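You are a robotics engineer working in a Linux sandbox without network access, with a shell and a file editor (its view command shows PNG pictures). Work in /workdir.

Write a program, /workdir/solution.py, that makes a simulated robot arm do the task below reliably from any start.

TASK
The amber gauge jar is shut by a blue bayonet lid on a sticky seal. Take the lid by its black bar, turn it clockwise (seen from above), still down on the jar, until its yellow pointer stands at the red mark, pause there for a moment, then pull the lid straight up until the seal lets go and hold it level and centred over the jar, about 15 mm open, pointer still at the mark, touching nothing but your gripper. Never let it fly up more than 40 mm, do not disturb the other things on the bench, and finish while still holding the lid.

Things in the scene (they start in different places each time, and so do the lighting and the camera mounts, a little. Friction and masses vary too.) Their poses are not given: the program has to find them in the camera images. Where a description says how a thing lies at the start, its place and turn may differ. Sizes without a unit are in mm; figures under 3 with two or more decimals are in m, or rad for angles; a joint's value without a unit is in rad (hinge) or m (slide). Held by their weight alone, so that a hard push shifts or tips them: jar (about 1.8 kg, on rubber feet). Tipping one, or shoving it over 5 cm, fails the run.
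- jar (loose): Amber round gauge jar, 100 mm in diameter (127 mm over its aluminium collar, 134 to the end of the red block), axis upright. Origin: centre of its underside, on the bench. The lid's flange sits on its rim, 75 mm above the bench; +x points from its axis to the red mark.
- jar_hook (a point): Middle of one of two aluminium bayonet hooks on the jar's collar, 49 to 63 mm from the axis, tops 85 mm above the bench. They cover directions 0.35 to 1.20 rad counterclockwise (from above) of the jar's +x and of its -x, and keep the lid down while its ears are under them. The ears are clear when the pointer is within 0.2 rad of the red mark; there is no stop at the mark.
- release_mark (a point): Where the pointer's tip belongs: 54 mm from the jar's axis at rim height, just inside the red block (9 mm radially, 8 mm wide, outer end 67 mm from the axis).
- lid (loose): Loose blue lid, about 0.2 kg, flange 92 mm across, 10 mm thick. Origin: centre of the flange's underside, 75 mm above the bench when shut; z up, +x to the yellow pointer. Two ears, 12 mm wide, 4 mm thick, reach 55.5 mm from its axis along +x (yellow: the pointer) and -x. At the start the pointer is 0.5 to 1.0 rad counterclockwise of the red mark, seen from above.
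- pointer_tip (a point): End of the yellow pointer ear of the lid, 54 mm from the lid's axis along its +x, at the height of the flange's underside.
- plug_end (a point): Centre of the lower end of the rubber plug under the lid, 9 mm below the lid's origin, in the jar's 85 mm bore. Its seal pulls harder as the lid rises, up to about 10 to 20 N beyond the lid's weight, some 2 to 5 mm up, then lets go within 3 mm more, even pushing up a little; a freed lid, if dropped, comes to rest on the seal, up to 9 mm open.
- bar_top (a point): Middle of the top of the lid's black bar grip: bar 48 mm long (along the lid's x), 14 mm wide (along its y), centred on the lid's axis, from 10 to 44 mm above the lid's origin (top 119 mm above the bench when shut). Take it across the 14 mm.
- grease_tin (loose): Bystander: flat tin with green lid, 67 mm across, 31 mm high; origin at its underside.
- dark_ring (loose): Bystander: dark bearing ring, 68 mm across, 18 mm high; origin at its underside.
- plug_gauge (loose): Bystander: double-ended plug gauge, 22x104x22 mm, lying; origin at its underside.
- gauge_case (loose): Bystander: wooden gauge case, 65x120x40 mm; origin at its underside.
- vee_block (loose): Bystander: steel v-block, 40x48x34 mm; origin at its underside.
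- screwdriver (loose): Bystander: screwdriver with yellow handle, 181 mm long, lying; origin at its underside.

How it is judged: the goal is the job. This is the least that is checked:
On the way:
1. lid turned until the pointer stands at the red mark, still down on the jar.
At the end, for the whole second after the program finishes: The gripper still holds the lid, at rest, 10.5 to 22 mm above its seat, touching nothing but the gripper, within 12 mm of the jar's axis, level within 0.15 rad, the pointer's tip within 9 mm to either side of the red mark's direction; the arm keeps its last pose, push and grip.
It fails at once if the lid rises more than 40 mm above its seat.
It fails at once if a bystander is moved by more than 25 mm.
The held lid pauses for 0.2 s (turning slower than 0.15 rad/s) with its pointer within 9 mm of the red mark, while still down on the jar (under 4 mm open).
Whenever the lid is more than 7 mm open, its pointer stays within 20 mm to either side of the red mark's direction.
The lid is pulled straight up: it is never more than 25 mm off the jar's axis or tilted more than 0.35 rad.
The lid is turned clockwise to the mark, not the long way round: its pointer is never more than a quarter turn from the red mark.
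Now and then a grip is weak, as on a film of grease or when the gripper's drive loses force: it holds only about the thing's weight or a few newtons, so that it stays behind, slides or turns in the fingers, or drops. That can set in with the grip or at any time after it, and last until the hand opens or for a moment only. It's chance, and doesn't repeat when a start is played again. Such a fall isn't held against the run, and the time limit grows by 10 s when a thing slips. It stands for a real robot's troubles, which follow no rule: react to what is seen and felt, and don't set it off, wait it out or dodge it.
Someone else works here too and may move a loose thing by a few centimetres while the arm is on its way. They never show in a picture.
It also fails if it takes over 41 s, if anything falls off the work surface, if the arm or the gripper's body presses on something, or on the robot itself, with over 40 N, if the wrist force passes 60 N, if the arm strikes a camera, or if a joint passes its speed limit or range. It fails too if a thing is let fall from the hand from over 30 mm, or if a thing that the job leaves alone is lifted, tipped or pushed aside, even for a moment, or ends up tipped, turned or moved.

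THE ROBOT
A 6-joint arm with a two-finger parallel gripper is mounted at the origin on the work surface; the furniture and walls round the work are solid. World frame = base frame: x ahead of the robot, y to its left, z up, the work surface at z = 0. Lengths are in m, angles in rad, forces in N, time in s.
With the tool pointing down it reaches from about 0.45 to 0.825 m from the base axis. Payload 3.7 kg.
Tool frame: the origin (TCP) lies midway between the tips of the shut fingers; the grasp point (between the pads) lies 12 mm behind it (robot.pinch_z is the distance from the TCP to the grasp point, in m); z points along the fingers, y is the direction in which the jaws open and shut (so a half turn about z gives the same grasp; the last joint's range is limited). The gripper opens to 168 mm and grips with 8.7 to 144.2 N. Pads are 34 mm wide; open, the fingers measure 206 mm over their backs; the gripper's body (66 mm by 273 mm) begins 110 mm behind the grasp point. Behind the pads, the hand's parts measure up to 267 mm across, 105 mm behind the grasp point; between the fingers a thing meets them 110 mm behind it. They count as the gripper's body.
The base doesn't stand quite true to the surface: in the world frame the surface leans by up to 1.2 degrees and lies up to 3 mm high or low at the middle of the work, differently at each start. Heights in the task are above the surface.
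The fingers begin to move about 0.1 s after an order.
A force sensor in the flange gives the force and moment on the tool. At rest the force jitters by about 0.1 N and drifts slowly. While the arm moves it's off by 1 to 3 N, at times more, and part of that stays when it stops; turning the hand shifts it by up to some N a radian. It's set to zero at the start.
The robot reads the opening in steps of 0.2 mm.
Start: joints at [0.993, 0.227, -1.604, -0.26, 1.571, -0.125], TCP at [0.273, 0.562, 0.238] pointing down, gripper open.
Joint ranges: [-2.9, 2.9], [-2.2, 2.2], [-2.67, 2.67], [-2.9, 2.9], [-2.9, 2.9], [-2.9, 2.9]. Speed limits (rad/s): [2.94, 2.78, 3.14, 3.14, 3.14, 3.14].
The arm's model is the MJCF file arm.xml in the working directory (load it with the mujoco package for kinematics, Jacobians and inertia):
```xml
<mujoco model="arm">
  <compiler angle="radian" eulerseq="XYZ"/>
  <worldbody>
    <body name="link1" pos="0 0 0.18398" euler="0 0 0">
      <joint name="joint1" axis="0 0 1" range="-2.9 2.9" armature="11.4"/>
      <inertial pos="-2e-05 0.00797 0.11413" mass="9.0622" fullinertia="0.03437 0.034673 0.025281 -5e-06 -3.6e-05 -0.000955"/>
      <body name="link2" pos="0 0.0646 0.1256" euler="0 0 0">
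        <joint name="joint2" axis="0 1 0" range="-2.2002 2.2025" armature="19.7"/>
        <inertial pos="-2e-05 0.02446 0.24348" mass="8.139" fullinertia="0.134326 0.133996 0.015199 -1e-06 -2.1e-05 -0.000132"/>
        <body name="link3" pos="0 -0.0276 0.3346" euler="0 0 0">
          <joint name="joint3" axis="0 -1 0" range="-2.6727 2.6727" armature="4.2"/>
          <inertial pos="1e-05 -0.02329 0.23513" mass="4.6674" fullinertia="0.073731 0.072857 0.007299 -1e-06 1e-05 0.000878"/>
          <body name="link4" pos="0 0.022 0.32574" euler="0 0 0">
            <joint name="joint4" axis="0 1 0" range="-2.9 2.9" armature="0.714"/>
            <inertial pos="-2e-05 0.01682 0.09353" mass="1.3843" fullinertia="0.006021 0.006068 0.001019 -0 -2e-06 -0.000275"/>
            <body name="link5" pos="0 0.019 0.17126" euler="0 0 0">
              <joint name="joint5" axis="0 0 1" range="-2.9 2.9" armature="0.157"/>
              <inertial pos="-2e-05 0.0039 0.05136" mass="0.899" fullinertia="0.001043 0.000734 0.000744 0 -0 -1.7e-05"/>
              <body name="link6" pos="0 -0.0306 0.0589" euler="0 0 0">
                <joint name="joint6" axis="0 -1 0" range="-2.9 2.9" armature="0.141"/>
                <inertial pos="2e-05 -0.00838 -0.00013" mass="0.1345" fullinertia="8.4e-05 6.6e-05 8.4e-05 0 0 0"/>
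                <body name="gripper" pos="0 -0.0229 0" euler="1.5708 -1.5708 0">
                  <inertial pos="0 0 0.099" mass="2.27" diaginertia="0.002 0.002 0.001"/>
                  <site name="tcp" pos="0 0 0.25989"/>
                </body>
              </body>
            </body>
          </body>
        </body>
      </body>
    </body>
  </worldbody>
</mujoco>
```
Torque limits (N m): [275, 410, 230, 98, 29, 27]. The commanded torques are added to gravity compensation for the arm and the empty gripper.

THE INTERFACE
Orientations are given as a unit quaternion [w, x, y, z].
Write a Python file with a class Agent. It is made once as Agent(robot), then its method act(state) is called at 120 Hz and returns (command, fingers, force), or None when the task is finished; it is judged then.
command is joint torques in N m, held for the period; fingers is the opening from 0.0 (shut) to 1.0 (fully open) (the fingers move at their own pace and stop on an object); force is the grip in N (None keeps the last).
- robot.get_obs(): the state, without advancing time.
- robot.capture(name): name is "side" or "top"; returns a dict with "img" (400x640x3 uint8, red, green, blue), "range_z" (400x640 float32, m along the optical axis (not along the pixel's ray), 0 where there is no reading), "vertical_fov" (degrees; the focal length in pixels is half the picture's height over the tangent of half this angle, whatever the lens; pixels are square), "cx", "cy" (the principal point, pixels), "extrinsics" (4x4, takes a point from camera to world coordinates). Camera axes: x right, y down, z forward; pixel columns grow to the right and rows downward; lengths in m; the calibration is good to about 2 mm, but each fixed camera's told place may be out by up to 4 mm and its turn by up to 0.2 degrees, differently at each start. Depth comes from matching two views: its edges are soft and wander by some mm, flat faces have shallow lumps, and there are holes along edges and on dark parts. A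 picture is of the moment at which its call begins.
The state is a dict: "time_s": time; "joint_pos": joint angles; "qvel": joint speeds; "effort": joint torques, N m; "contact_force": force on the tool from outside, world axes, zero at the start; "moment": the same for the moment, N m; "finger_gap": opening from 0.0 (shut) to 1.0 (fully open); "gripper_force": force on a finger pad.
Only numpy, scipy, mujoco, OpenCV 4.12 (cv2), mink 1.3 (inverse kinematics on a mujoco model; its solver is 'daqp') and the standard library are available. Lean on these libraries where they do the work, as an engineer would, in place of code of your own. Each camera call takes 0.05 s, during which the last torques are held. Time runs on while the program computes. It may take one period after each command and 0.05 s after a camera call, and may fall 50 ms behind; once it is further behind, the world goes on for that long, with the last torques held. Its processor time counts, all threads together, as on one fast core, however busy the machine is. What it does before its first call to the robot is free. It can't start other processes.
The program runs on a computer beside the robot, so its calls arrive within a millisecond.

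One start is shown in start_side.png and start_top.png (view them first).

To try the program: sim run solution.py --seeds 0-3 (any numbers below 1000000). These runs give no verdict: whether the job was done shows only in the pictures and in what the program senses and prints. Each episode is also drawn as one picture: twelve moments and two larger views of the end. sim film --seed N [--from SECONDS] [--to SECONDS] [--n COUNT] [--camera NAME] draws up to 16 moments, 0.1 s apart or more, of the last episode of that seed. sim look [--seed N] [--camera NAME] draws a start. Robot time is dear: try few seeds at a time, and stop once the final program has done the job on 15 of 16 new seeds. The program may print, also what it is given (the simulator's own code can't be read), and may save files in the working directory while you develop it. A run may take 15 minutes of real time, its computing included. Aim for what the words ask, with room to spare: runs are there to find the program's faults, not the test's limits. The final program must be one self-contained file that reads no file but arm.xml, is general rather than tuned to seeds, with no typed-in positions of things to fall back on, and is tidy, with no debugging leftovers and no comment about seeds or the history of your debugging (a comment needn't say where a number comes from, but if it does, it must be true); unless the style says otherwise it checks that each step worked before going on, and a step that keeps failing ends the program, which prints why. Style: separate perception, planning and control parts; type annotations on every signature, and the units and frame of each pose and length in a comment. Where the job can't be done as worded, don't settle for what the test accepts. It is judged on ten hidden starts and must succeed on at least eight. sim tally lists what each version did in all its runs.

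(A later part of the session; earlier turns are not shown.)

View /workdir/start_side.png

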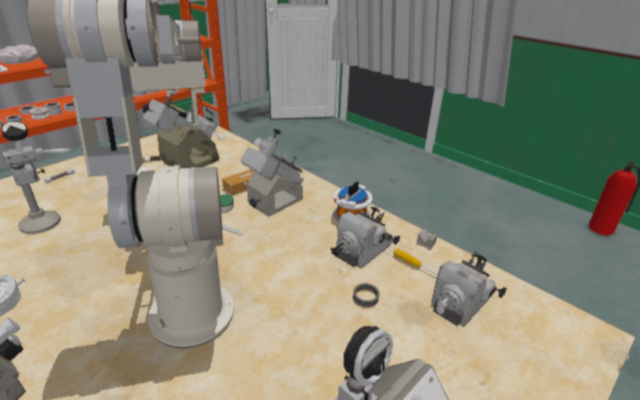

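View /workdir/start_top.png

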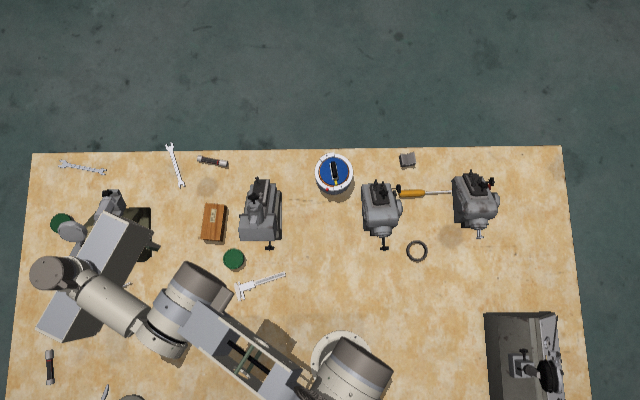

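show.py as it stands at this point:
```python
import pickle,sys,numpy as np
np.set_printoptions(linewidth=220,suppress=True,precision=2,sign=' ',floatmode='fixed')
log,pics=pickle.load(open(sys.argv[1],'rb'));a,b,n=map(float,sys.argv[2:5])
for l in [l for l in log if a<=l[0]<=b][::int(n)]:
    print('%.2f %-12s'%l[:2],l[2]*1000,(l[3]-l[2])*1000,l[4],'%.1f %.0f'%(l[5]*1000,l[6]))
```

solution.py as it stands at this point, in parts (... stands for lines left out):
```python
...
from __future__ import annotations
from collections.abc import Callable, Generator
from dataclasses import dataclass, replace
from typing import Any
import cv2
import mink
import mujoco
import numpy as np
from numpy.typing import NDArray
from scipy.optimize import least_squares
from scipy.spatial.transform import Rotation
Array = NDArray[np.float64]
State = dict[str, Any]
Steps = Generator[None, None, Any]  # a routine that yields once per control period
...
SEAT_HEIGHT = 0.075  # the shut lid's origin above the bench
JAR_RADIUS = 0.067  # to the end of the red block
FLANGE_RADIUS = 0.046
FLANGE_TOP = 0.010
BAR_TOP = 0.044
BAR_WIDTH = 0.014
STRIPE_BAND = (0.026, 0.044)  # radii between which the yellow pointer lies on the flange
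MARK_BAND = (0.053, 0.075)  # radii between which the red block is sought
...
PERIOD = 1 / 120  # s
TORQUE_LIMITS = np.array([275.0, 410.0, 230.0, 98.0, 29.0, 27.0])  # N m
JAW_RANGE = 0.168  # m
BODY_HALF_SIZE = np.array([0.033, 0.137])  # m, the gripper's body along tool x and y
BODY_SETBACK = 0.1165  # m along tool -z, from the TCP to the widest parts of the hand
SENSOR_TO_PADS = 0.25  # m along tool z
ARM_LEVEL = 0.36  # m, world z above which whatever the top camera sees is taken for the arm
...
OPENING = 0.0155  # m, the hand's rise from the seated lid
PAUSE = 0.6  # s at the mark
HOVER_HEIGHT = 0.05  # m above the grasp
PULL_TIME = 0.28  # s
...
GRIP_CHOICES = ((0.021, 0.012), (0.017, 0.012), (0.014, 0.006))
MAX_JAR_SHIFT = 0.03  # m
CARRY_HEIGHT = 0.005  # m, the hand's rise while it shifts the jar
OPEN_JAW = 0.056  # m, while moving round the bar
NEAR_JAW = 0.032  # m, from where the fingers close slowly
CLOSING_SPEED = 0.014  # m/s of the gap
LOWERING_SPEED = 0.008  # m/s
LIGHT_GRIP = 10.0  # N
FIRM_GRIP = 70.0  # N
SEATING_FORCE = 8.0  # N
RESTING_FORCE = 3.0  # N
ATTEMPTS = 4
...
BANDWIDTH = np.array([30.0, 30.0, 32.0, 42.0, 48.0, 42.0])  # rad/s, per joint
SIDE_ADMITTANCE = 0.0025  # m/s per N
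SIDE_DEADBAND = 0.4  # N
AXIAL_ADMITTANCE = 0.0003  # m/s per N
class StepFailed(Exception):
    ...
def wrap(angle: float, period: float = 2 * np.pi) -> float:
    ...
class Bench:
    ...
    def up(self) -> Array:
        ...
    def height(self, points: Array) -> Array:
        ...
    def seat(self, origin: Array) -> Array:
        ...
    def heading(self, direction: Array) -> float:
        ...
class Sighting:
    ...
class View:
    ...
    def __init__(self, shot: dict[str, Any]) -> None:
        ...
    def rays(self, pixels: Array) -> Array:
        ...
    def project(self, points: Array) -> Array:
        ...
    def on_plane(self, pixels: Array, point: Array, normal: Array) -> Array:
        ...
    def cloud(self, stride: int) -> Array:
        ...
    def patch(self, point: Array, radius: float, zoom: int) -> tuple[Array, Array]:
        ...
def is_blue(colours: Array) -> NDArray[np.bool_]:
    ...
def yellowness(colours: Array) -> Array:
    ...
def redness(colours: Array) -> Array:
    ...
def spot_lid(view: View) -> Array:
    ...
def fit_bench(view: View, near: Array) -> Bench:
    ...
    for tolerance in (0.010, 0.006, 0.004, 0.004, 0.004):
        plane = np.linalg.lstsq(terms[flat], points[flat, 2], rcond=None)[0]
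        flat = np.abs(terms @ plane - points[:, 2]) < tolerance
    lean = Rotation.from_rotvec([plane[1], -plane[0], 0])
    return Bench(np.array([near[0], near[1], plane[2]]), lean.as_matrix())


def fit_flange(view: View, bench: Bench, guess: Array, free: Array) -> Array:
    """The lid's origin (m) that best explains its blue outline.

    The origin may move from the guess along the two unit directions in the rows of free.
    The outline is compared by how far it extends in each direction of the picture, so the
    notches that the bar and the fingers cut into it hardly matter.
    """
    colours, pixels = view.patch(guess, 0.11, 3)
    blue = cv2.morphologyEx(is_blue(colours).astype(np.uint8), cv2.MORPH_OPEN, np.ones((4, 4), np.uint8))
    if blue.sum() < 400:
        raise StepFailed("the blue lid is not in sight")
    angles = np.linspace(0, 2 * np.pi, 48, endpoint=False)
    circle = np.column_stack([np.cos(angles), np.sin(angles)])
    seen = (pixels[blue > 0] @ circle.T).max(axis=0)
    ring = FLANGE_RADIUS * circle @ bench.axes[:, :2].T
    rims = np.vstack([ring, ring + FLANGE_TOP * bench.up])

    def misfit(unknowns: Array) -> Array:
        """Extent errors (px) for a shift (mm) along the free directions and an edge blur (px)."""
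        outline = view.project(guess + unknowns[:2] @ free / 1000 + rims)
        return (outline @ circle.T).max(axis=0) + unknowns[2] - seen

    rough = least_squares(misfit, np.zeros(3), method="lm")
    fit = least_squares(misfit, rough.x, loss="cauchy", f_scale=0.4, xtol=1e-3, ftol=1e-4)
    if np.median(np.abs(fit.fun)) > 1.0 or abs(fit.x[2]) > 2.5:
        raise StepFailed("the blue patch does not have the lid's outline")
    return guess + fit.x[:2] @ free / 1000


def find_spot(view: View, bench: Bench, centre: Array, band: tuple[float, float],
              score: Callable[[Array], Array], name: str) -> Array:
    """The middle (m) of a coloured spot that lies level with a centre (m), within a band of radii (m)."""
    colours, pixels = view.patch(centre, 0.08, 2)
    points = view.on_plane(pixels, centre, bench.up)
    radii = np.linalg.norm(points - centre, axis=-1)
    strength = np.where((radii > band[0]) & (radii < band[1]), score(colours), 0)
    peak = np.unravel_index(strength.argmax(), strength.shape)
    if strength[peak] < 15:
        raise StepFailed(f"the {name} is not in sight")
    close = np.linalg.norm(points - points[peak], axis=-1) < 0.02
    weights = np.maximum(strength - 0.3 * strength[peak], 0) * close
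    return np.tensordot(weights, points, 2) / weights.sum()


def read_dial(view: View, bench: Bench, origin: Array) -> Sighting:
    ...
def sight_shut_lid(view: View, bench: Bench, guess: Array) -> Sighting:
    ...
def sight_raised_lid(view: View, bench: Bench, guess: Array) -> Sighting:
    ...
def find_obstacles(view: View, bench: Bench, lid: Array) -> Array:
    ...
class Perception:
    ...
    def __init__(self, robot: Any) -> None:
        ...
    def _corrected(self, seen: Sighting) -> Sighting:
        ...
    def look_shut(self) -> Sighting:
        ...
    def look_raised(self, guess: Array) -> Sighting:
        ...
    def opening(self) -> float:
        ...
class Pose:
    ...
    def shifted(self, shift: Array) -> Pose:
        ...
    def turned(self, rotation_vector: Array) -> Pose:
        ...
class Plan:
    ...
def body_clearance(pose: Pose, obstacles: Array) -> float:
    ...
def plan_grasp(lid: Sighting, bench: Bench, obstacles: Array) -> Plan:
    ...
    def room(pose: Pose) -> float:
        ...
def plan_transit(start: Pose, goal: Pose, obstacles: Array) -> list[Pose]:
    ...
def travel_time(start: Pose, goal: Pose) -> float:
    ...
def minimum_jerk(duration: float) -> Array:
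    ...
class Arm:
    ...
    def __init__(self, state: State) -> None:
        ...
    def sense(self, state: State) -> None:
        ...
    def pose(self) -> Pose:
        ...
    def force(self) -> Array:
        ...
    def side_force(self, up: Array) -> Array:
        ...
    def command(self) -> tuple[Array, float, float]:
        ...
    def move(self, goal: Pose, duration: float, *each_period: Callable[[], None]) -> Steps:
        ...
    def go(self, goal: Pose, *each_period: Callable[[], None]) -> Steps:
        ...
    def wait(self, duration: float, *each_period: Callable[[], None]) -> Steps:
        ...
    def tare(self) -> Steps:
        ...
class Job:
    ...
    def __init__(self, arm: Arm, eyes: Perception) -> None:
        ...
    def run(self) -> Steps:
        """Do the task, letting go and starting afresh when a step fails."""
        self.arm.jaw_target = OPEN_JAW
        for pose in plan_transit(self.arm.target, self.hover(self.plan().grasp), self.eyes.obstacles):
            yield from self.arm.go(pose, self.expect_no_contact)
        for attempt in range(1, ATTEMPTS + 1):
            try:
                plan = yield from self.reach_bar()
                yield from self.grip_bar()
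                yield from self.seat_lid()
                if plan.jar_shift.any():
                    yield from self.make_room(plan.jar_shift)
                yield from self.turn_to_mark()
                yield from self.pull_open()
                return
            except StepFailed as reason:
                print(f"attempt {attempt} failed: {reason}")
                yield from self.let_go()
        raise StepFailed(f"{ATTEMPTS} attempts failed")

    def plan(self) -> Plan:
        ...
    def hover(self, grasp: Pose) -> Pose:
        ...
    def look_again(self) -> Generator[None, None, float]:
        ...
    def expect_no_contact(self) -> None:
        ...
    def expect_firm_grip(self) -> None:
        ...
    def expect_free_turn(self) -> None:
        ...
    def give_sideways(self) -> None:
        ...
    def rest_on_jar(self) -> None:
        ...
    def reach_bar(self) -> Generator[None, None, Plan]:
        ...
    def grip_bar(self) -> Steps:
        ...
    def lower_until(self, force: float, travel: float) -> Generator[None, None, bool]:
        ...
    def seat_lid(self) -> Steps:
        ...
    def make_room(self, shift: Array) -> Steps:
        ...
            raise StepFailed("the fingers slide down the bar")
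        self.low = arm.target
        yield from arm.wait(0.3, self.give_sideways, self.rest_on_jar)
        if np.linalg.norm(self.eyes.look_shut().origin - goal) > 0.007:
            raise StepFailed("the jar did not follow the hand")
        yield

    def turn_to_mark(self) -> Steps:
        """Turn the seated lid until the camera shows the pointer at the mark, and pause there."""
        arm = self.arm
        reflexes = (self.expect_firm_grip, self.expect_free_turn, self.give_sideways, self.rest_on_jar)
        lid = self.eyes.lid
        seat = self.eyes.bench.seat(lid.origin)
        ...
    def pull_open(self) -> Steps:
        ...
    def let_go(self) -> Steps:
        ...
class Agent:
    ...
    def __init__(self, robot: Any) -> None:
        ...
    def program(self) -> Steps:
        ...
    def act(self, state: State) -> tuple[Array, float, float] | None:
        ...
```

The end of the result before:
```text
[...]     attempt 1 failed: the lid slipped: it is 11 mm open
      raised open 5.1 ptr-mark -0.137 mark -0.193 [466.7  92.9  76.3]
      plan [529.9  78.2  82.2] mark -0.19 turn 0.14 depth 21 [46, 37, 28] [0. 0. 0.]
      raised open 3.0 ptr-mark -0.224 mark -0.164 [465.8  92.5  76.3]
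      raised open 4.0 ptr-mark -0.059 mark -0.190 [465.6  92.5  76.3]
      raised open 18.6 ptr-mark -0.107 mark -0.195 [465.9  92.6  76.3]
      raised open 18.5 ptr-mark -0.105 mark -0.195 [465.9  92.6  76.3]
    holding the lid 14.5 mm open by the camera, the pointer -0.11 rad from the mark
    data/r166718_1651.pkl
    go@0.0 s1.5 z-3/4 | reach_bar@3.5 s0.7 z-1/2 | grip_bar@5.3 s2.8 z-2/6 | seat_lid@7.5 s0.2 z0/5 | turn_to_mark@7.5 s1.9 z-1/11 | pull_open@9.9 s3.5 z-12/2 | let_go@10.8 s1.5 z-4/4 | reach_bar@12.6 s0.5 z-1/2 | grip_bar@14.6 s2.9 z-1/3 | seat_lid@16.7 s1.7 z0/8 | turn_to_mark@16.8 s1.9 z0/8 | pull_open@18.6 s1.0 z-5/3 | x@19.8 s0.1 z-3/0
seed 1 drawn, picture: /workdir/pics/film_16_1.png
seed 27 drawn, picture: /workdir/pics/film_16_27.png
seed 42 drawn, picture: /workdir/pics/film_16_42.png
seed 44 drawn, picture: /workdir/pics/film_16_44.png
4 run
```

```bash
cd /workdir; cat > crops.py <<'E'
import pickle,sys,cv2,numpy as np
from solution import *
T=[]
for fn in sys.argv[1:]:
  log,pics=pickle.load(open(fn,'rb'))
  for ph,n,c,p,t in pics:
    if n=='side' and ph in('turn_to_mark','pull_open') :
        v=View(c);u0,v0=v.project(np.array([*p[:2],.088])).astype(int)
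        im=cv2.resize(c['img'][v0-20:v0+20,u0-25:u0+25,::-1],None,fx=7,fy=7,interpolation=cv2.INTER_NEAREST)
        cv2.putText(im,'%s %.1f'%(ph[:4],t),(3,15),0,.5,(255,255,255));T.append(im)
while len(T)%4:T.append(T[0]*0)
cv2.imwrite('a.png',np.vstack([np.hstack(T[i:i+4]) for i in range(0,len(T),4)]))
E
python crops.py data/r166718_1651.pkl data/r166427_1652.pkl data/r166321_1649.pkl data/r166331_1653.pkl; python show.py data/r166718_1651.pkl 9.85 10.6 2;  python show.py data/r166321_1649.pkl 10.1 10.6 2
```

View /workdir/a.png

```text
9.85 turn_to_mark [ 526.93   80.56  100.06] [ 0.11 -0.05  0.10] [-2.25  0.12  2.10  0.08  0.12 -0.01] 13.7 70
9.87 turn_to_mark [ 526.91   80.56  100.04] [ 0.13 -0.04  0.12] [-2.27  0.06  2.06  0.07  0.12 -0.01] 13.7 70
9.88 turn_to_mark [ 526.92   80.57  100.06] [ 0.12 -0.05  0.10] [-2.16 -0.03  2.04  0.08  0.12 -0.01] 13.7 70
9.95 pull_open    [ 526.93   80.49  100.05] [ 0.10  0.03  0.13] [-2.22  0.10  1.85  0.13  0.10 -0.02] 13.7 70
9.97 pull_open    [ 526.92   80.48  100.08] [ 0.11  0.03  0.29] [-1.97  0.07  0.35  0.13  0.01 -0.02] 13.7 70
9.98 pull_open    [ 526.82   80.49  100.25] [ 0.20  0.02  0.54] [-1.78  0.22 -2.69  0.14 -0.08 -0.01] 13.7 70
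10.00 pull_open    [ 526.78   80.49  100.81] [ 0.23  0.02  0.71] [-1.57  0.54 -5.93  0.24 -0.20 -0.01] 13.7 70
10.02 pull_open    [ 526.72   80.57  101.70] [ 0.27 -0.07  0.85] [-0.45  1.41 -9.13  0.47 -0.46 -0.01] 13.7 70
10.03 pull_open    [ 526.60   80.64  102.83] [ 0.36 -0.17  1.02] [  0.43   2.31 -12.32   0.57  -0.65  -0.00] 13.7 70
10.05 pull_open    [ 526.47   80.70  104.18] [ 0.46 -0.25  1.18] [ -1.07   2.57 -11.85   0.75  -0.14   0.04] 13.7 70
10.07 pull_open    [ 526.31   80.76  105.68] [ 0.59 -0.33  1.32] [ -3.02   2.84 -11.12   0.76   0.39   0.04] 13.7 70
10.08 pull_open    [ 526.38   80.69  107.47] [ 0.48 -0.28  1.23] [-3.41  1.36 -8.64  0.41  0.39  0.02] 13.7 70
10.10 pull_open    [ 526.59   80.60  109.34] [ 0.24 -0.21  1.00] [-2.61  0.42 -5.35  0.19  0.21  0.00] 13.7 70
10.12 pull_open    [ 526.77   80.54  111.06] [ 0.03 -0.16  0.79] [-2.31  0.21 -3.37  0.08  0.11 -0.01] 13.7 70
10.13 pull_open    [ 526.87   80.47  112.52] [-0.10 -0.11  0.63] [-2.03  0.24 -1.93  0.03  0.07 -0.01] 13.7 70
10.15 pull_open    [ 526.90   80.46  113.68] [-0.16 -0.11  0.50] [-2.17  0.44 -1.04  0.01  0.05 -0.02] 13.7 70
10.17 pull_open    [ 526.87   80.42  114.46] [-0.14 -0.09  0.44] [-2.37 -0.02 -0.55 -0.00  0.06 -0.02] 13.7 70
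10.18 pull_open    [ 526.82   80.41  114.94] [-0.10 -0.08  0.39] [-2.32  0.07 -0.81 -0.00  0.06 -0.01] 13.7 70
10.20 pull_open    [ 526.76   80.39  115.15] [-0.04 -0.06  0.36] [-2.02  0.27 -1.17  0.02  0.06 -0.01] 13.7 70
10.22 pull_open    [ 526.70   80.39  115.17] [ 0.03 -0.06  0.37] [-2.02  0.15 -1.94 -0.00  0.07 -0.01] 13.7 70
10.23 pull_open    [ 526.63   80.38  115.12] [ 0.09 -0.05  0.42] [-2.32  0.19 -3.11  0.00  0.08 -0.01] 13.7 70
10.25 pull_open    [ 526.58   80.37  115.18] [ 0.14 -0.04  0.36] [-2.55  0.06 -3.72  0.00  0.11 -0.01] 13.7 70
10.27 pull_open    [ 526.62   80.36  115.30] [ 0.10 -0.03  0.24] [-2.68 -0.01 -3.57 -0.00  0.12 -0.01] 13.7 70
10.28 pull_open    [ 526.66   80.35  115.42] [ 0.06 -0.03  0.12] [-2.51 -0.21 -3.40 -0.01  0.09 -0.01] 13.7 70
10.30 pull_open    [ 526.71   80.37  115.52] [ 0.01 -0.04  0.02] [-2.38 -0.22 -3.21 -0.01  0.09 -0.02] 13.7 70
10.32 pull_open    [ 526.76   80.36  115.60] [-0.03 -0.03 -0.06] [-2.18 -0.27 -3.20 -0.01  0.08 -0.01] 13.7 70
10.33 pull_open    [ 526.78   80.37  115.66] [-0.06 -0.04 -0.13] [-2.25 -0.17 -3.20 -0.00  0.08 -0.01] 13.7 70
10.35 pull_open    [ 526.79   80.37  115.69] [-0.07 -0.04 -0.15] [-2.28 -0.10 -3.19 -0.00  0.08 -0.01] 13.7 70
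10.37 pull_open    [ 526.81   80.34  115.70] [-0.09 -0.01 -0.16] [-2.39 -0.11 -3.17 -0.00  0.08 -0.01] 13.7 70
10.38 pull_open    [ 526.80   80.35  115.69] [-0.08 -0.02 -0.15] [-2.55 -0.01 -3.24 -0.00  0.09 -0.01] 13.7 70
10.40 pull_open    [ 526.80   80.35  115.69] [-0.08 -0.02 -0.15] [-2.66  0.10 -3.33  0.01  0.10 -0.02] 13.7 70
10.42 pull_open    [ 526.80   80.33  115.69] [-0.08  0.00 -0.15] [-2.66  0.04 -3.48 -0.01  0.10 -0.01] 13.7 70
10.43 pull_open    [ 526.81   80.33  115.69] [-0.08  0.00 -0.15] [-2.73  0.20 -3.41 -0.00  0.10 -0.01] 13.7 70
10.45 pull_open    [ 526.80   80.30  115.69] [-0.08  0.03 -0.15] [-2.76  0.25 -3.43 -0.00  0.10 -0.01] 13.7 70
10.47 pull_open    [ 526.78   80.30  115.67] [-0.06  0.03 -0.13] [-2.84  0.17 -3.39 -0.00  0.10 -0.01] 13.7 70
10.48 pull_open    [ 526.79   80.30  115.67] [-0.07  0.03 -0.14] [-2.78  0.23 -3.47  0.00  0.10 -0.01] 13.7 70
10.50 pull_open    [ 526.79   80.31  115.68] [-0.07  0.02 -0.14] [-2.74  0.24 -3.38 -0.00  0.10 -0.01] 13.7 70
10.52 pull_open    [ 526.79   80.31  115.68] [-0.07  0.02 -0.14] [-2.93  0.24 -3.43  0.00  0.10 -0.01] 13.7 70
10.53 pull_open    [ 526.78   80.31  115.67] [-0.06  0.02 -0.13] [-2.86  0.06 -3.60  0.01  0.10 -0.01] 13.7 70
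10.55 pull_open    [ 526.78   80.31  115.67] [-0.06  0.02 -0.13] [-2.78 -0.04 -3.64 -0.00  0.10 -0.01] 13.7 70
10.57 pull_open    [ 526.80   80.31  115.68] [-0.08  0.02 -0.15] [-2.74  0.12 -3.53 -0.00  0.10 -0.01] 13.7 70
10.58 pull_open    [ 526.80   80.31  115.68] [-0.08  0.02 -0.15] [-2.77  0.09 -3.60 -0.00  0.10 -0.01] 13.7 70
10.60 pull_open    [ 526.79   80.31  115.68] [-0.07  0.02 -0.14] [-2.82  0.08 -3.53 -0.00  0.10 -0.01] 13.7 70
10.13 pull_open    [ 610.92   98.26   95.19] [ 0.02 -0.02  0.02] [-4.25 -0.68  0.33  0.01  0.02  0.01] 13.7 70
10.15 pull_open    [ 610.93   98.25   95.22] [ 0.01 -0.00  0.07] [-4.02 -0.79 -0.29 -0.00 -0.02  0.01] 13.7 70
10.17 pull_open    [ 610.88   98.26   95.31] [ 0.07 -0.01  0.28] [-3.69 -1.06 -2.22 -0.00 -0.08  0.01] 13.7 70
10.18 pull_open    [ 610.78   98.25   95.64] [ 0.17 -0.00  0.52] [-3.46 -0.97 -4.46  0.01 -0.12  0.01] 13.7 70
10.20 pull_open    [ 610.68   98.25   96.29] [ 0.28 -0.00  0.76] [-2.70 -0.81 -7.41  0.08 -0.38  0.01] 13.7 70
10.22 pull_open    [ 610.54   98.27   97.20] [ 0.45 -0.02  1.03] [ -1.35  -1.03 -12.60   0.25  -0.92  -0.00] 13.7 70
10.23 pull_open    [ 610.42   98.26   98.41] [ 0.59 -0.00  1.24] [ -2.62  -0.79 -13.26   0.19  -0.59  -0.01] 13.7 70
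10.25 pull_open    [ 610.40   98.27   99.95] [ 0.64 -0.01  1.30] [ -2.78  -1.44 -14.30   0.12  -0.41  -0.05] 13.7 70
10.27 pull_open    [ 610.39   98.26  101.56] [ 0.67  0.00  1.38] [ -3.16  -1.98 -12.50   0.03  -0.27  -0.02] 13.7 70
10.28 pull_open    [ 610.55   98.27  103.41] [ 0.53 -0.01  1.23] [-3.89 -2.27 -8.16 -0.02 -0.05 -0.01] 13.7 70
10.30 pull_open    [ 610.82   98.29  105.23] [ 0.29 -0.02  1.00] [-3.30 -1.90 -4.89  0.00 -0.03 -0.00] 13.7 70
10.32 pull_open    [ 611.00   98.29  106.84] [ 0.13 -0.02  0.82] [-3.33 -1.93 -2.75 -0.01 -0.03  0.00] 13.7 70
10.33 pull_open    [ 611.11   98.29  108.17] [ 0.04 -0.02  0.66] [-3.49 -2.02 -1.37 -0.02 -0.03  0.00] 13.7 70
10.35 pull_open    [ 611.15   98.30  109.16] [ 0.01 -0.03  0.55] [-3.58 -2.05 -0.59 -0.02 -0.02 -0.00] 13.7 70
10.37 pull_open    [ 611.16   98.31  109.82] [ 0.01 -0.03  0.47] [-3.56 -1.98 -0.50 -0.03 -0.01 -0.00] 13.7 70
10.38 pull_open    [ 611.12   98.31  110.16] [ 0.05 -0.03  0.43] [-3.67 -1.81 -0.47 -0.02  0.01 -0.00] 13.7 70
10.40 pull_open    [ 611.08   98.29  110.25] [ 0.10 -0.01  0.43] [-3.78 -1.66 -1.14 -0.02  0.01 -0.00] 13.7 70
10.42 pull_open    [ 611.01   98.29  110.21] [ 0.17 -0.01  0.47] [-3.90 -1.59 -2.07 -0.03  0.02 -0.00] 13.7 70
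10.43 pull_open    [ 610.98   98.29  110.23] [ 0.20 -0.01  0.45] [-3.99 -1.52 -3.04 -0.02  0.03  0.00] 13.7 70
10.45 pull_open    [ 610.99   98.30  110.33] [ 0.19 -0.02  0.35] [-4.05 -1.49 -3.14 -0.03  0.05  0.00] 13.7 70
10.47 pull_open    [ 611.06   98.30  110.49] [ 0.12 -0.03  0.20] [-3.96 -1.38 -3.06 -0.02  0.05  0.00] 13.7 70
10.48 pull_open    [ 611.12   98.29  110.60] [ 0.06 -0.01  0.08] [-3.76 -1.34 -2.73 -0.03  0.02  0.01] 13.7 70
10.50 pull_open    [ 611.19   98.32  110.71] [-0.01 -0.04 -0.02] [-3.72 -1.22 -2.58 -0.02  0.01  0.01] 13.7 70
10.52 pull_open    [ 611.20   98.30  110.75] [-0.02 -0.02 -0.07] [-3.59 -1.19 -2.60 -0.02  0.01  0.01] 13.7 70
10.53 pull_open    [ 611.22   98.31  110.79] [-0.04 -0.03 -0.11] [-3.69 -1.16 -2.79 -0.02  0.01  0.01] 13.7 70
10.55 pull_open    [ 611.21   98.29  110.79] [-0.04 -0.01 -0.11] [-3.68 -1.06 -2.78 -0.02  0.01  0.01] 13.7 70
10.57 pull_open    [ 611.21   98.28  110.78] [-0.03 -0.00 -0.09] [-3.82 -1.03 -3.09 -0.02  0.02  0.01] 13.7 70
10.58 pull_open    [ 611.21   98.31  110.80] [-0.03 -0.03 -0.11] [-3.86 -1.10 -3.08 -0.02  0.02  0.01] 13.7 70
10.60 pull_open    [ 611.23   98.28  110.80] [-0.05 -0.01 -0.11] [-3.82 -1.11 -3.07 -0.02  0.02  0.01] 13.7 70
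```

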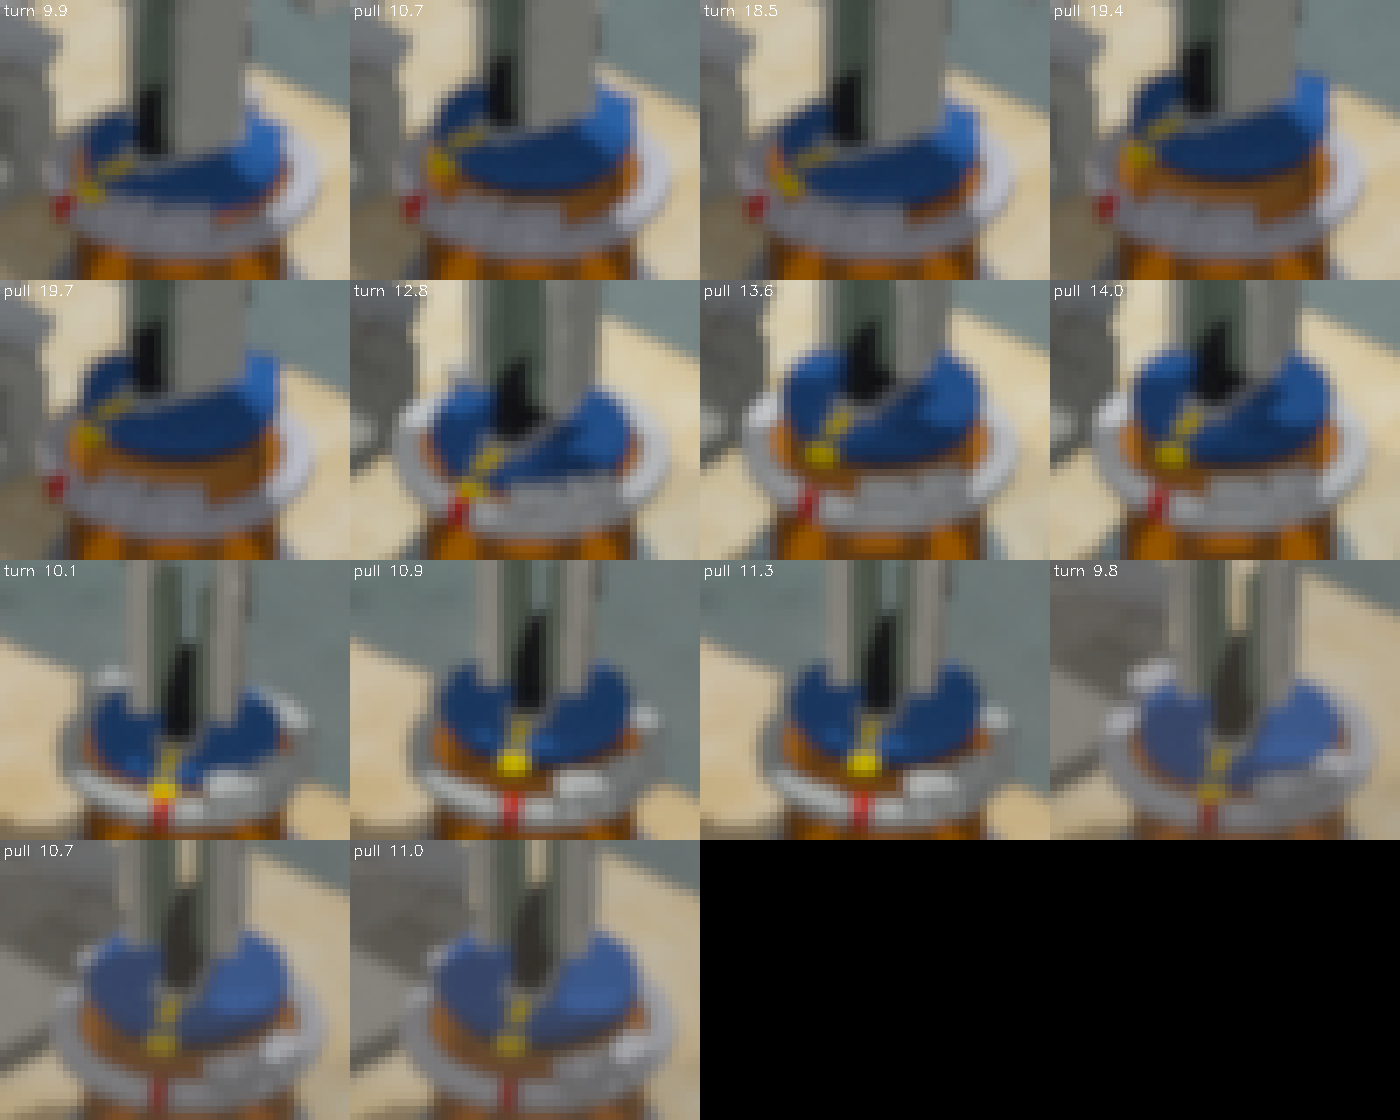

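```bash
cd /workdir; cat > t2.py <<'E'
import pickle,sys,cv2,glob,numpy as np
from solution import *
import solution as S
class R:
    def __init__(s,p): s.p=list(p)
    def capture(s,n): return s.p.pop(0)[2]
def ycent(v,b,origin,head,mode):
    d=b.axes@[np.cos(head),np.sin(head),0]
    a=origin+.026*d+.0105*b.up; e=origin+.053*d+.002*b.up
    c=(a+e)/2
    col,pix=v.patch(c,.04,3)
    y=yellowness(col)
    if mode>=2:
        r,g,bl=np.moveaxis(col,-1,0); y=y/(g+bl+20)*150
    A,Bp=v.project(a),v.project(e)
    t=np.clip((pix-A)@(Bp-A)/((Bp-A)@(Bp-A)),0,1);dist=np.linalg.norm(pix-A-t[...,None]*(Bp-A),axis=-1)
    y=np.where(dist<3.5,y,0); w=np.maximum(y-(.3 if mode%2==0 else .55)*y.max(),0)
    return np.tensordot(w,pix,2)/w.sum()
for fn in sorted(glob.glob('data/r*.pkl')):
    log,pics=pickle.load(open(fn,'rb'));P=Perception(R(pics));b=P.side_bench;o=P.lid.origin-P.offset;ref=None
    for i,(ph,n,c,p,t) in enumerate(pics):
        v=View(c)
        if ph=='reach_bar' and ref is None: 
            if pics[i-1][0]!='reach_bar': s=sight_shut_lid(v,b,spot_lid(v));o=s.origin
        if ph=='turn_to_mark':
            if ref is None: s=sight_shut_lid(v,b,spot_lid(v)) if np.linalg.norm(spot_lid(v)-o)>.013 else s; o=s.origin
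            s2=sight_raised_lid(v,b,o);ref=(v,p,s2)
        if ph=='pull_open':
            v0,p0,s2=ref;s3=sight_raised_lid(v,b,s2.origin+p-p0)
            out=[]
            for mode in range(4):
                u0=ycent(v0,b,o,s2.mark,mode);u1=ycent(v,b,o+p-p0,s2.mark,mode)
                J=(v.project(o+.01*b.up)-v.project(o))/10;out.append((u1-u0)@J/(J@J))
            print(fn,'%.1f hand %.1f outline %.1f'%(t,(p-p0)[2]*1e3,(s3.origin-s2.origin)[2]*1e3),np.round(out,1),'mark %.2f'%wrap(s2.mark-np.pi))
E
python t2.py
```

```text
data/r163719_1530.pkl 14.2 hand 15.5 outline 15.4 [14.  14.  13.7 15.3] mark 0.53
data/r163719_1530.pkl 24.8 hand 15.5 outline 13.2 [13.4 14.5 12.2 13.6] mark 0.54
data/r163719_1530.pkl 25.2 hand 15.6 outline 13.2 [13.5 14.5 12.2 13.6] mark 0.54
data/r164054_1532.pkl 12.4 hand 15.5 outline 14.6 [13.2 11.5 12.8 10.8] mark 0.55
data/r164054_1532.pkl 28.8 hand 15.5 outline 13.8 [9.9 7.1 9.2 5.8] mark 0.53
data/r164054_1532.pkl 29.2 hand 15.5 outline 13.7 [9.9 7.3 9.2 6. ] mark 0.53
data/r166321_1649.pkl 10.9 hand 15.6 outline 13.5 [13.2 14.7 12.1 13.8] mark 0.53
data/r166321_1649.pkl 11.3 hand 15.6 outline 13.6 [12.9 14.3 11.8 13.4] mark 0.53
data/r166331_1653.pkl 10.7 hand 15.6 outline 13.2 [12.1 10.6 11.4  9.4] mark 0.55
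data/r166331_1653.pkl 11.0 hand 15.5 outline 13.2 [11.8 10.5 11.1  9.5] mark 0.55
data/r166427_1652.pkl 13.6 hand 15.6 outline 13.2 [11.5 10.3  9.8 10.5] mark 0.23
data/r166427_1652.pkl 14.0 hand 15.5 outline 13.1 [11.4 10.   9.7 10.2] mark 0.23
data/r166718_1651.pkl 10.7 hand 15.6 outline 10.7 [13.8 14.8 12.2 14.5] mark -0.20
data/r166718_1651.pkl 19.4 hand 15.6 outline 14.7 [17.6 15.8 16.4 15.3] mark -0.20
data/r166718_1651.pkl 19.7 hand 15.5 outline 14.7 [17.8 15.8 16.5 15.1] mark -0.20
```

```bash
cd /workdir; python - <<'E'
s=open('solution.py').read()
a=s.index('def fit_flange'); b=s.index('def find_spot')
s=s[:a]+'''def blue_region(colours: Array) -> NDArray[np.bool_]:
    """The lid's pixels in a patch enlarged three times.

    The blurred edge is put halfway between the colours on its two sides, so that it does not
    depend on what lies behind the lid.
    """
    def disc(radius: int) -> NDArray[np.uint8]:
        return cv2.getStructuringElement(cv2.MORPH_ELLIPSE, (2 * radius + 1, 2 * radius + 1))

    def local_mean(mask: NDArray[np.uint8]) -> Array:
        weight = mask.astype(np.float32)
        total = cv2.GaussianBlur(colours * weight[..., None], (0, 0), 3.0)
        return total / (cv2.GaussianBlur(weight, (0, 0), 3.0)[..., None] + 1e-9)

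    core = cv2.morphologyEx(is_blue(colours).astype(np.uint8), cv2.MORPH_OPEN, disc(2))
    fringe = cv2.dilate(core, disc(FR))
    inside = local_mean(cv2.erode(core, disc(1)))
    outside = local_mean(cv2.dilate(core, disc(FR+2)) - fringe)
    nearer_inside = np.linalg.norm(colours - inside, axis=-1) < np.linalg.norm(colours - outside, axis=-1)
    return (fringe > 0) & nearer_inside


def fit_flange(view: View, bench: Bench, guess: Array, free: Array) -> Array:
    """The lid's origin (m) that best explains its blue outline.

    The origin may move from the guess along the two unit directions in the rows of free.
    The outline is compared by how far it extends in each direction of the picture. Fingers and
    hooks can only shorten that, so an extent that falls well short counts for little.
    """
    colours, pixels = view.patch(guess, 0.10, 3)
    blue = blue_region(colours)
    if blue.sum() < 400:
        raise StepFailed("the blue lid is not in sight")
    angles = np.linspace(0, 2 * np.pi, 48, endpoint=False)
    circle = np.column_stack([np.cos(angles), np.sin(angles)])
    seen = (pixels[blue] @ circle.T).max(axis=0)
    ring = FLANGE_RADIUS * circle @ bench.axes[:, :2].T
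    rims = np.vstack([ring, ring + FLANGE_TOP * bench.up])

    def shortfall(shift: Array) -> Array:
        """How far (px) the seen extents fall short of those of a lid shifted (mm) from the guess."""
        return (view.project(guess + shift @ free / 1000 + rims) @ circle.T).max(axis=0) - seen - B0

    def misfit(shift: Array) -> Array:
        short = shortfall(shift)
        return np.where(short > 0, SC * np.arctan(short / SC), short)

    shift = least_squares(shortfall, np.zeros(2), method="lm").x
    shift = least_squares(misfit, shift, method="lm", xtol=1e-3, ftol=1e-4).x
    DBG.append(shortfall(shift))
    if np.median(np.abs(shortfall(shift))) > 1.5:
        raise StepFailed("the blue patch does not have the lid's outline")
    return guess + shift @ free / 1000


'''+s[b:]+"\nFR=3;B0=0;SC=.4;DBG=[]\n"
open('sol2.py','w').write(s)
E
cat > t3.py <<'E'
import pickle,sys,cv2,glob,numpy as np
from sol2 import *
import sol2 as S
np.set_printoptions(precision=1,suppress=True,linewidth=220)
class R:
    def __init__(s,p): s.p=list(p)
    def capture(s,n): return s.p.pop(0)[2]
D=[pickle.load(open(fn,'rb'))[1] for fn in sorted(glob.glob('data/r*.pkl'))]
for S.FR,S.B0,S.SC in [(f,b,c) for f in(3,4) for b in (0,.3,.6) for c in(.25,.6)]:
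  E=[];Z=[];A=[];Q=[]
  for pics in D:
    P=Perception(R(pics));b=P.side_bench;o=P.lid.origin-P.offset;ref=None;pulled=False
    for i,(ph,n,c,p,t) in enumerate(pics):
        v=View(c)
        if ph=='turn_to_mark' and not pulled:
            s2=sight_raised_lid(v,b,o)
            if np.linalg.norm(s2.block-P.lid.block+P.offset)>.008: break
            ref=(v,p,s2);Z.append((s2.origin-o)[2]*1e3);A.append(wrap(s2.pointer-s2.mark));Q.append(S.DBG[-1])
        if ph=='pull_open' and not pulled:
            pulled=True
            v0,p0,s2=ref;s3=sight_raised_lid(v,b,s2.origin+p-p0);E.append((s3.origin-s2.origin-p+p0)[2]*1e3);A.append(wrap(s3.pointer-s3.mark))
  print(S.FR,S.B0,S.SC,'rise err',np.array(E),'seated',np.array(Z),'ang',np.array(A)*100)
print(np.array(Q)[-2:],S.DBG[-1])
E
python t3.py
```

```text
3 0 0.25 rise err [ 1.4 -0.7  0.5 -0.5 -3. ] seated [-7.4 -6.9 -9.3 -7.  -9.1 -3.7] ang [ -8.8   0.8   3.7  -8.6  -4.4  -7.   -8.7  -7.4  -6.1 -11.1 -22.7]
3 0 0.6 rise err [ 5.  -0.4  1.3 -0.8 -1.6] seated [-6.7 -5.8 -9.3 -6.5 -8.9 -3.5] ang [ -8.9   1.1   7.6  -8.8  -4.2  -7.3  -7.7  -7.8  -7.1 -10.3 -16.5]
3 0.3 0.25 rise err [ 0.2 -0.2 -0.3 -1.3 -4.4] seated [-4.4 -1.  -6.1 -3.6 -5.5  1. ] ang [ -8.5   1.4   7.2  -6.9  -1.6  -6.1  -6.8  -5.5  -5.7   3.2 -13.1]
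3 0.3 0.6 rise err [-0.7  4.3 -3.1 -5.3 -4.6] seated [ 0.2 -0.2 -5.3 -0.3 -0.6  2.1] ang [ -5.7   2.5   6.7  -7.3   2.5  -4.9  -6.6  -3.   -5.3   6.  -10.4]
3 0.6 0.25 rise err [-0.3 -0.1 -2.7 -2.4 -4.7] seated [-0.7 -0.7 -0.5 -0.3 -0.2  2.2] ang [ -6.4   2.5   6.6  -4.2   1.8  -5.   -6.4  -3.5  -3.8   5.5 -10.9]
3 0.6 0.6 rise err [-0.2  0.1 -2.6 -2.  -4.8] seated [-0.8 -0.8 -0.7 -0.6 -0.1  2.5] ang [-6.4  2.7  6.8 -4.6  1.5 -4.8 -6.5 -3.4 -3.8  6.3 -9.9]
4 0 0.25 rise err [ 0.1 -0.9 -0.5 -1.  -2.9] seated [-5.4 -4.1 -7.4 -4.5 -7.2 -1.1] ang [ -8.5   1.8   5.5  -8.   -3.6  -6.   -7.5  -6.8  -6.1  -3.1 -14.6]
4 0 0.6 rise err [-0.1 -0.5  0.2 -0.7 -4.1] seated [-4.3 -0.1 -7.2 -3.9 -6.9  1.2] ang [ -8.5   1.6   7.1  -8.1  -3.   -6.2  -6.9  -6.8  -5.9   3.3 -11.9]
4 0.3 0.25 rise err [-0.2 -2.8 -2.9 -3.5 -4.4] seated [-0.7 -0.5 -1.2 -0.2 -1.3  2. ] ang [ -7.1   2.6   6.9  -5.   -1.1  -5.6  -6.5  -4.6  -4.6   4.6 -10.9]
4 0.3 0.6 rise err [-0.3 -0.3 -2.7 -2.5 -4.8] seated [-0.8 -0.4 -0.3 -0.3 -0.3  2.5] ang [ -6.9   2.5   6.7  -4.    1.9  -4.8  -6.4  -3.4  -3.7   6.  -10.2]
4 0.6 0.25 rise err [-0.2 -0.2 -2.4 -2.1 -4.5] seated [-0.8 -0.5 -0.  -0.5  0.1  2.5] ang [-6.6  2.9  7.2 -4.6  1.8 -4.8 -6.7 -3.6 -3.4  5.7 -9.6]
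4 0.6 0.6 rise err [-0.2 -0.5 -2.3 -1.9 -4.7] seated [-0.8 -0.6 -0.3 -0.8 -0.1  2.7] ang [-6.7  2.7  6.8 -4.4  1.2 -5.2 -6.5 -3.5 -3.9  6.6 -9.3]
[[-0.3 -0.2 -0.1 -0.1 -0.   0.2  0.5  0.7  0.7  0.8  1.   1.1  1.2  0.4  0.1 -0.1 -0.  -0.   0.1  0.1  0.1  0.1  0.1  0.   0.1  0.2 -0.  -0.2 -0.2 -0.1 -0.   0.   0.2  0.5  1.   1.9  2.7  1.8  1.2  0.8  0.5  0.3  0.3
   0.3  0.3  0.1 -0.1 -0.2]
 [-0.1 -0.2 -0.2 -0.1 -0.1 -0.  -0.2 -0.4 -0.5 -0.5 -0.3 -0.1  0.5  0.7  0.7  0.5  0.5  0.5  0.7  0.9  0.6  0.4  0.1 -0.3 -0.6 -0.6 -0.6 -0.6 -0.5 -0.4 -0.1  0.   0.4  0.7  1.2  2.   3.2  2.1  1.3  0.9  0.6  0.2 -0.1
  -0.2 -0.2 -0.1 -0.1  0.1]] [ 0.4  0.3  0.4  0.5  0.6  0.7  0.5  0.3  0.2 -0.1 -0.3 -0.3 -0.4 -0.6 -0.5 -0.3 -0.2 -0.1  0.3  0.6  0.8  0.4  0.1 -0.1 -0.3 -0.3 -0.1 -0.1 -0.1 -0.1 -0.1 -0.  -0.1 -0.   0.3  1.   2.   1.4  0.7  0.2 -0.2 -0.5 -0.6
 -0.6 -0.6 -0.4 -0.2  0.1]
```

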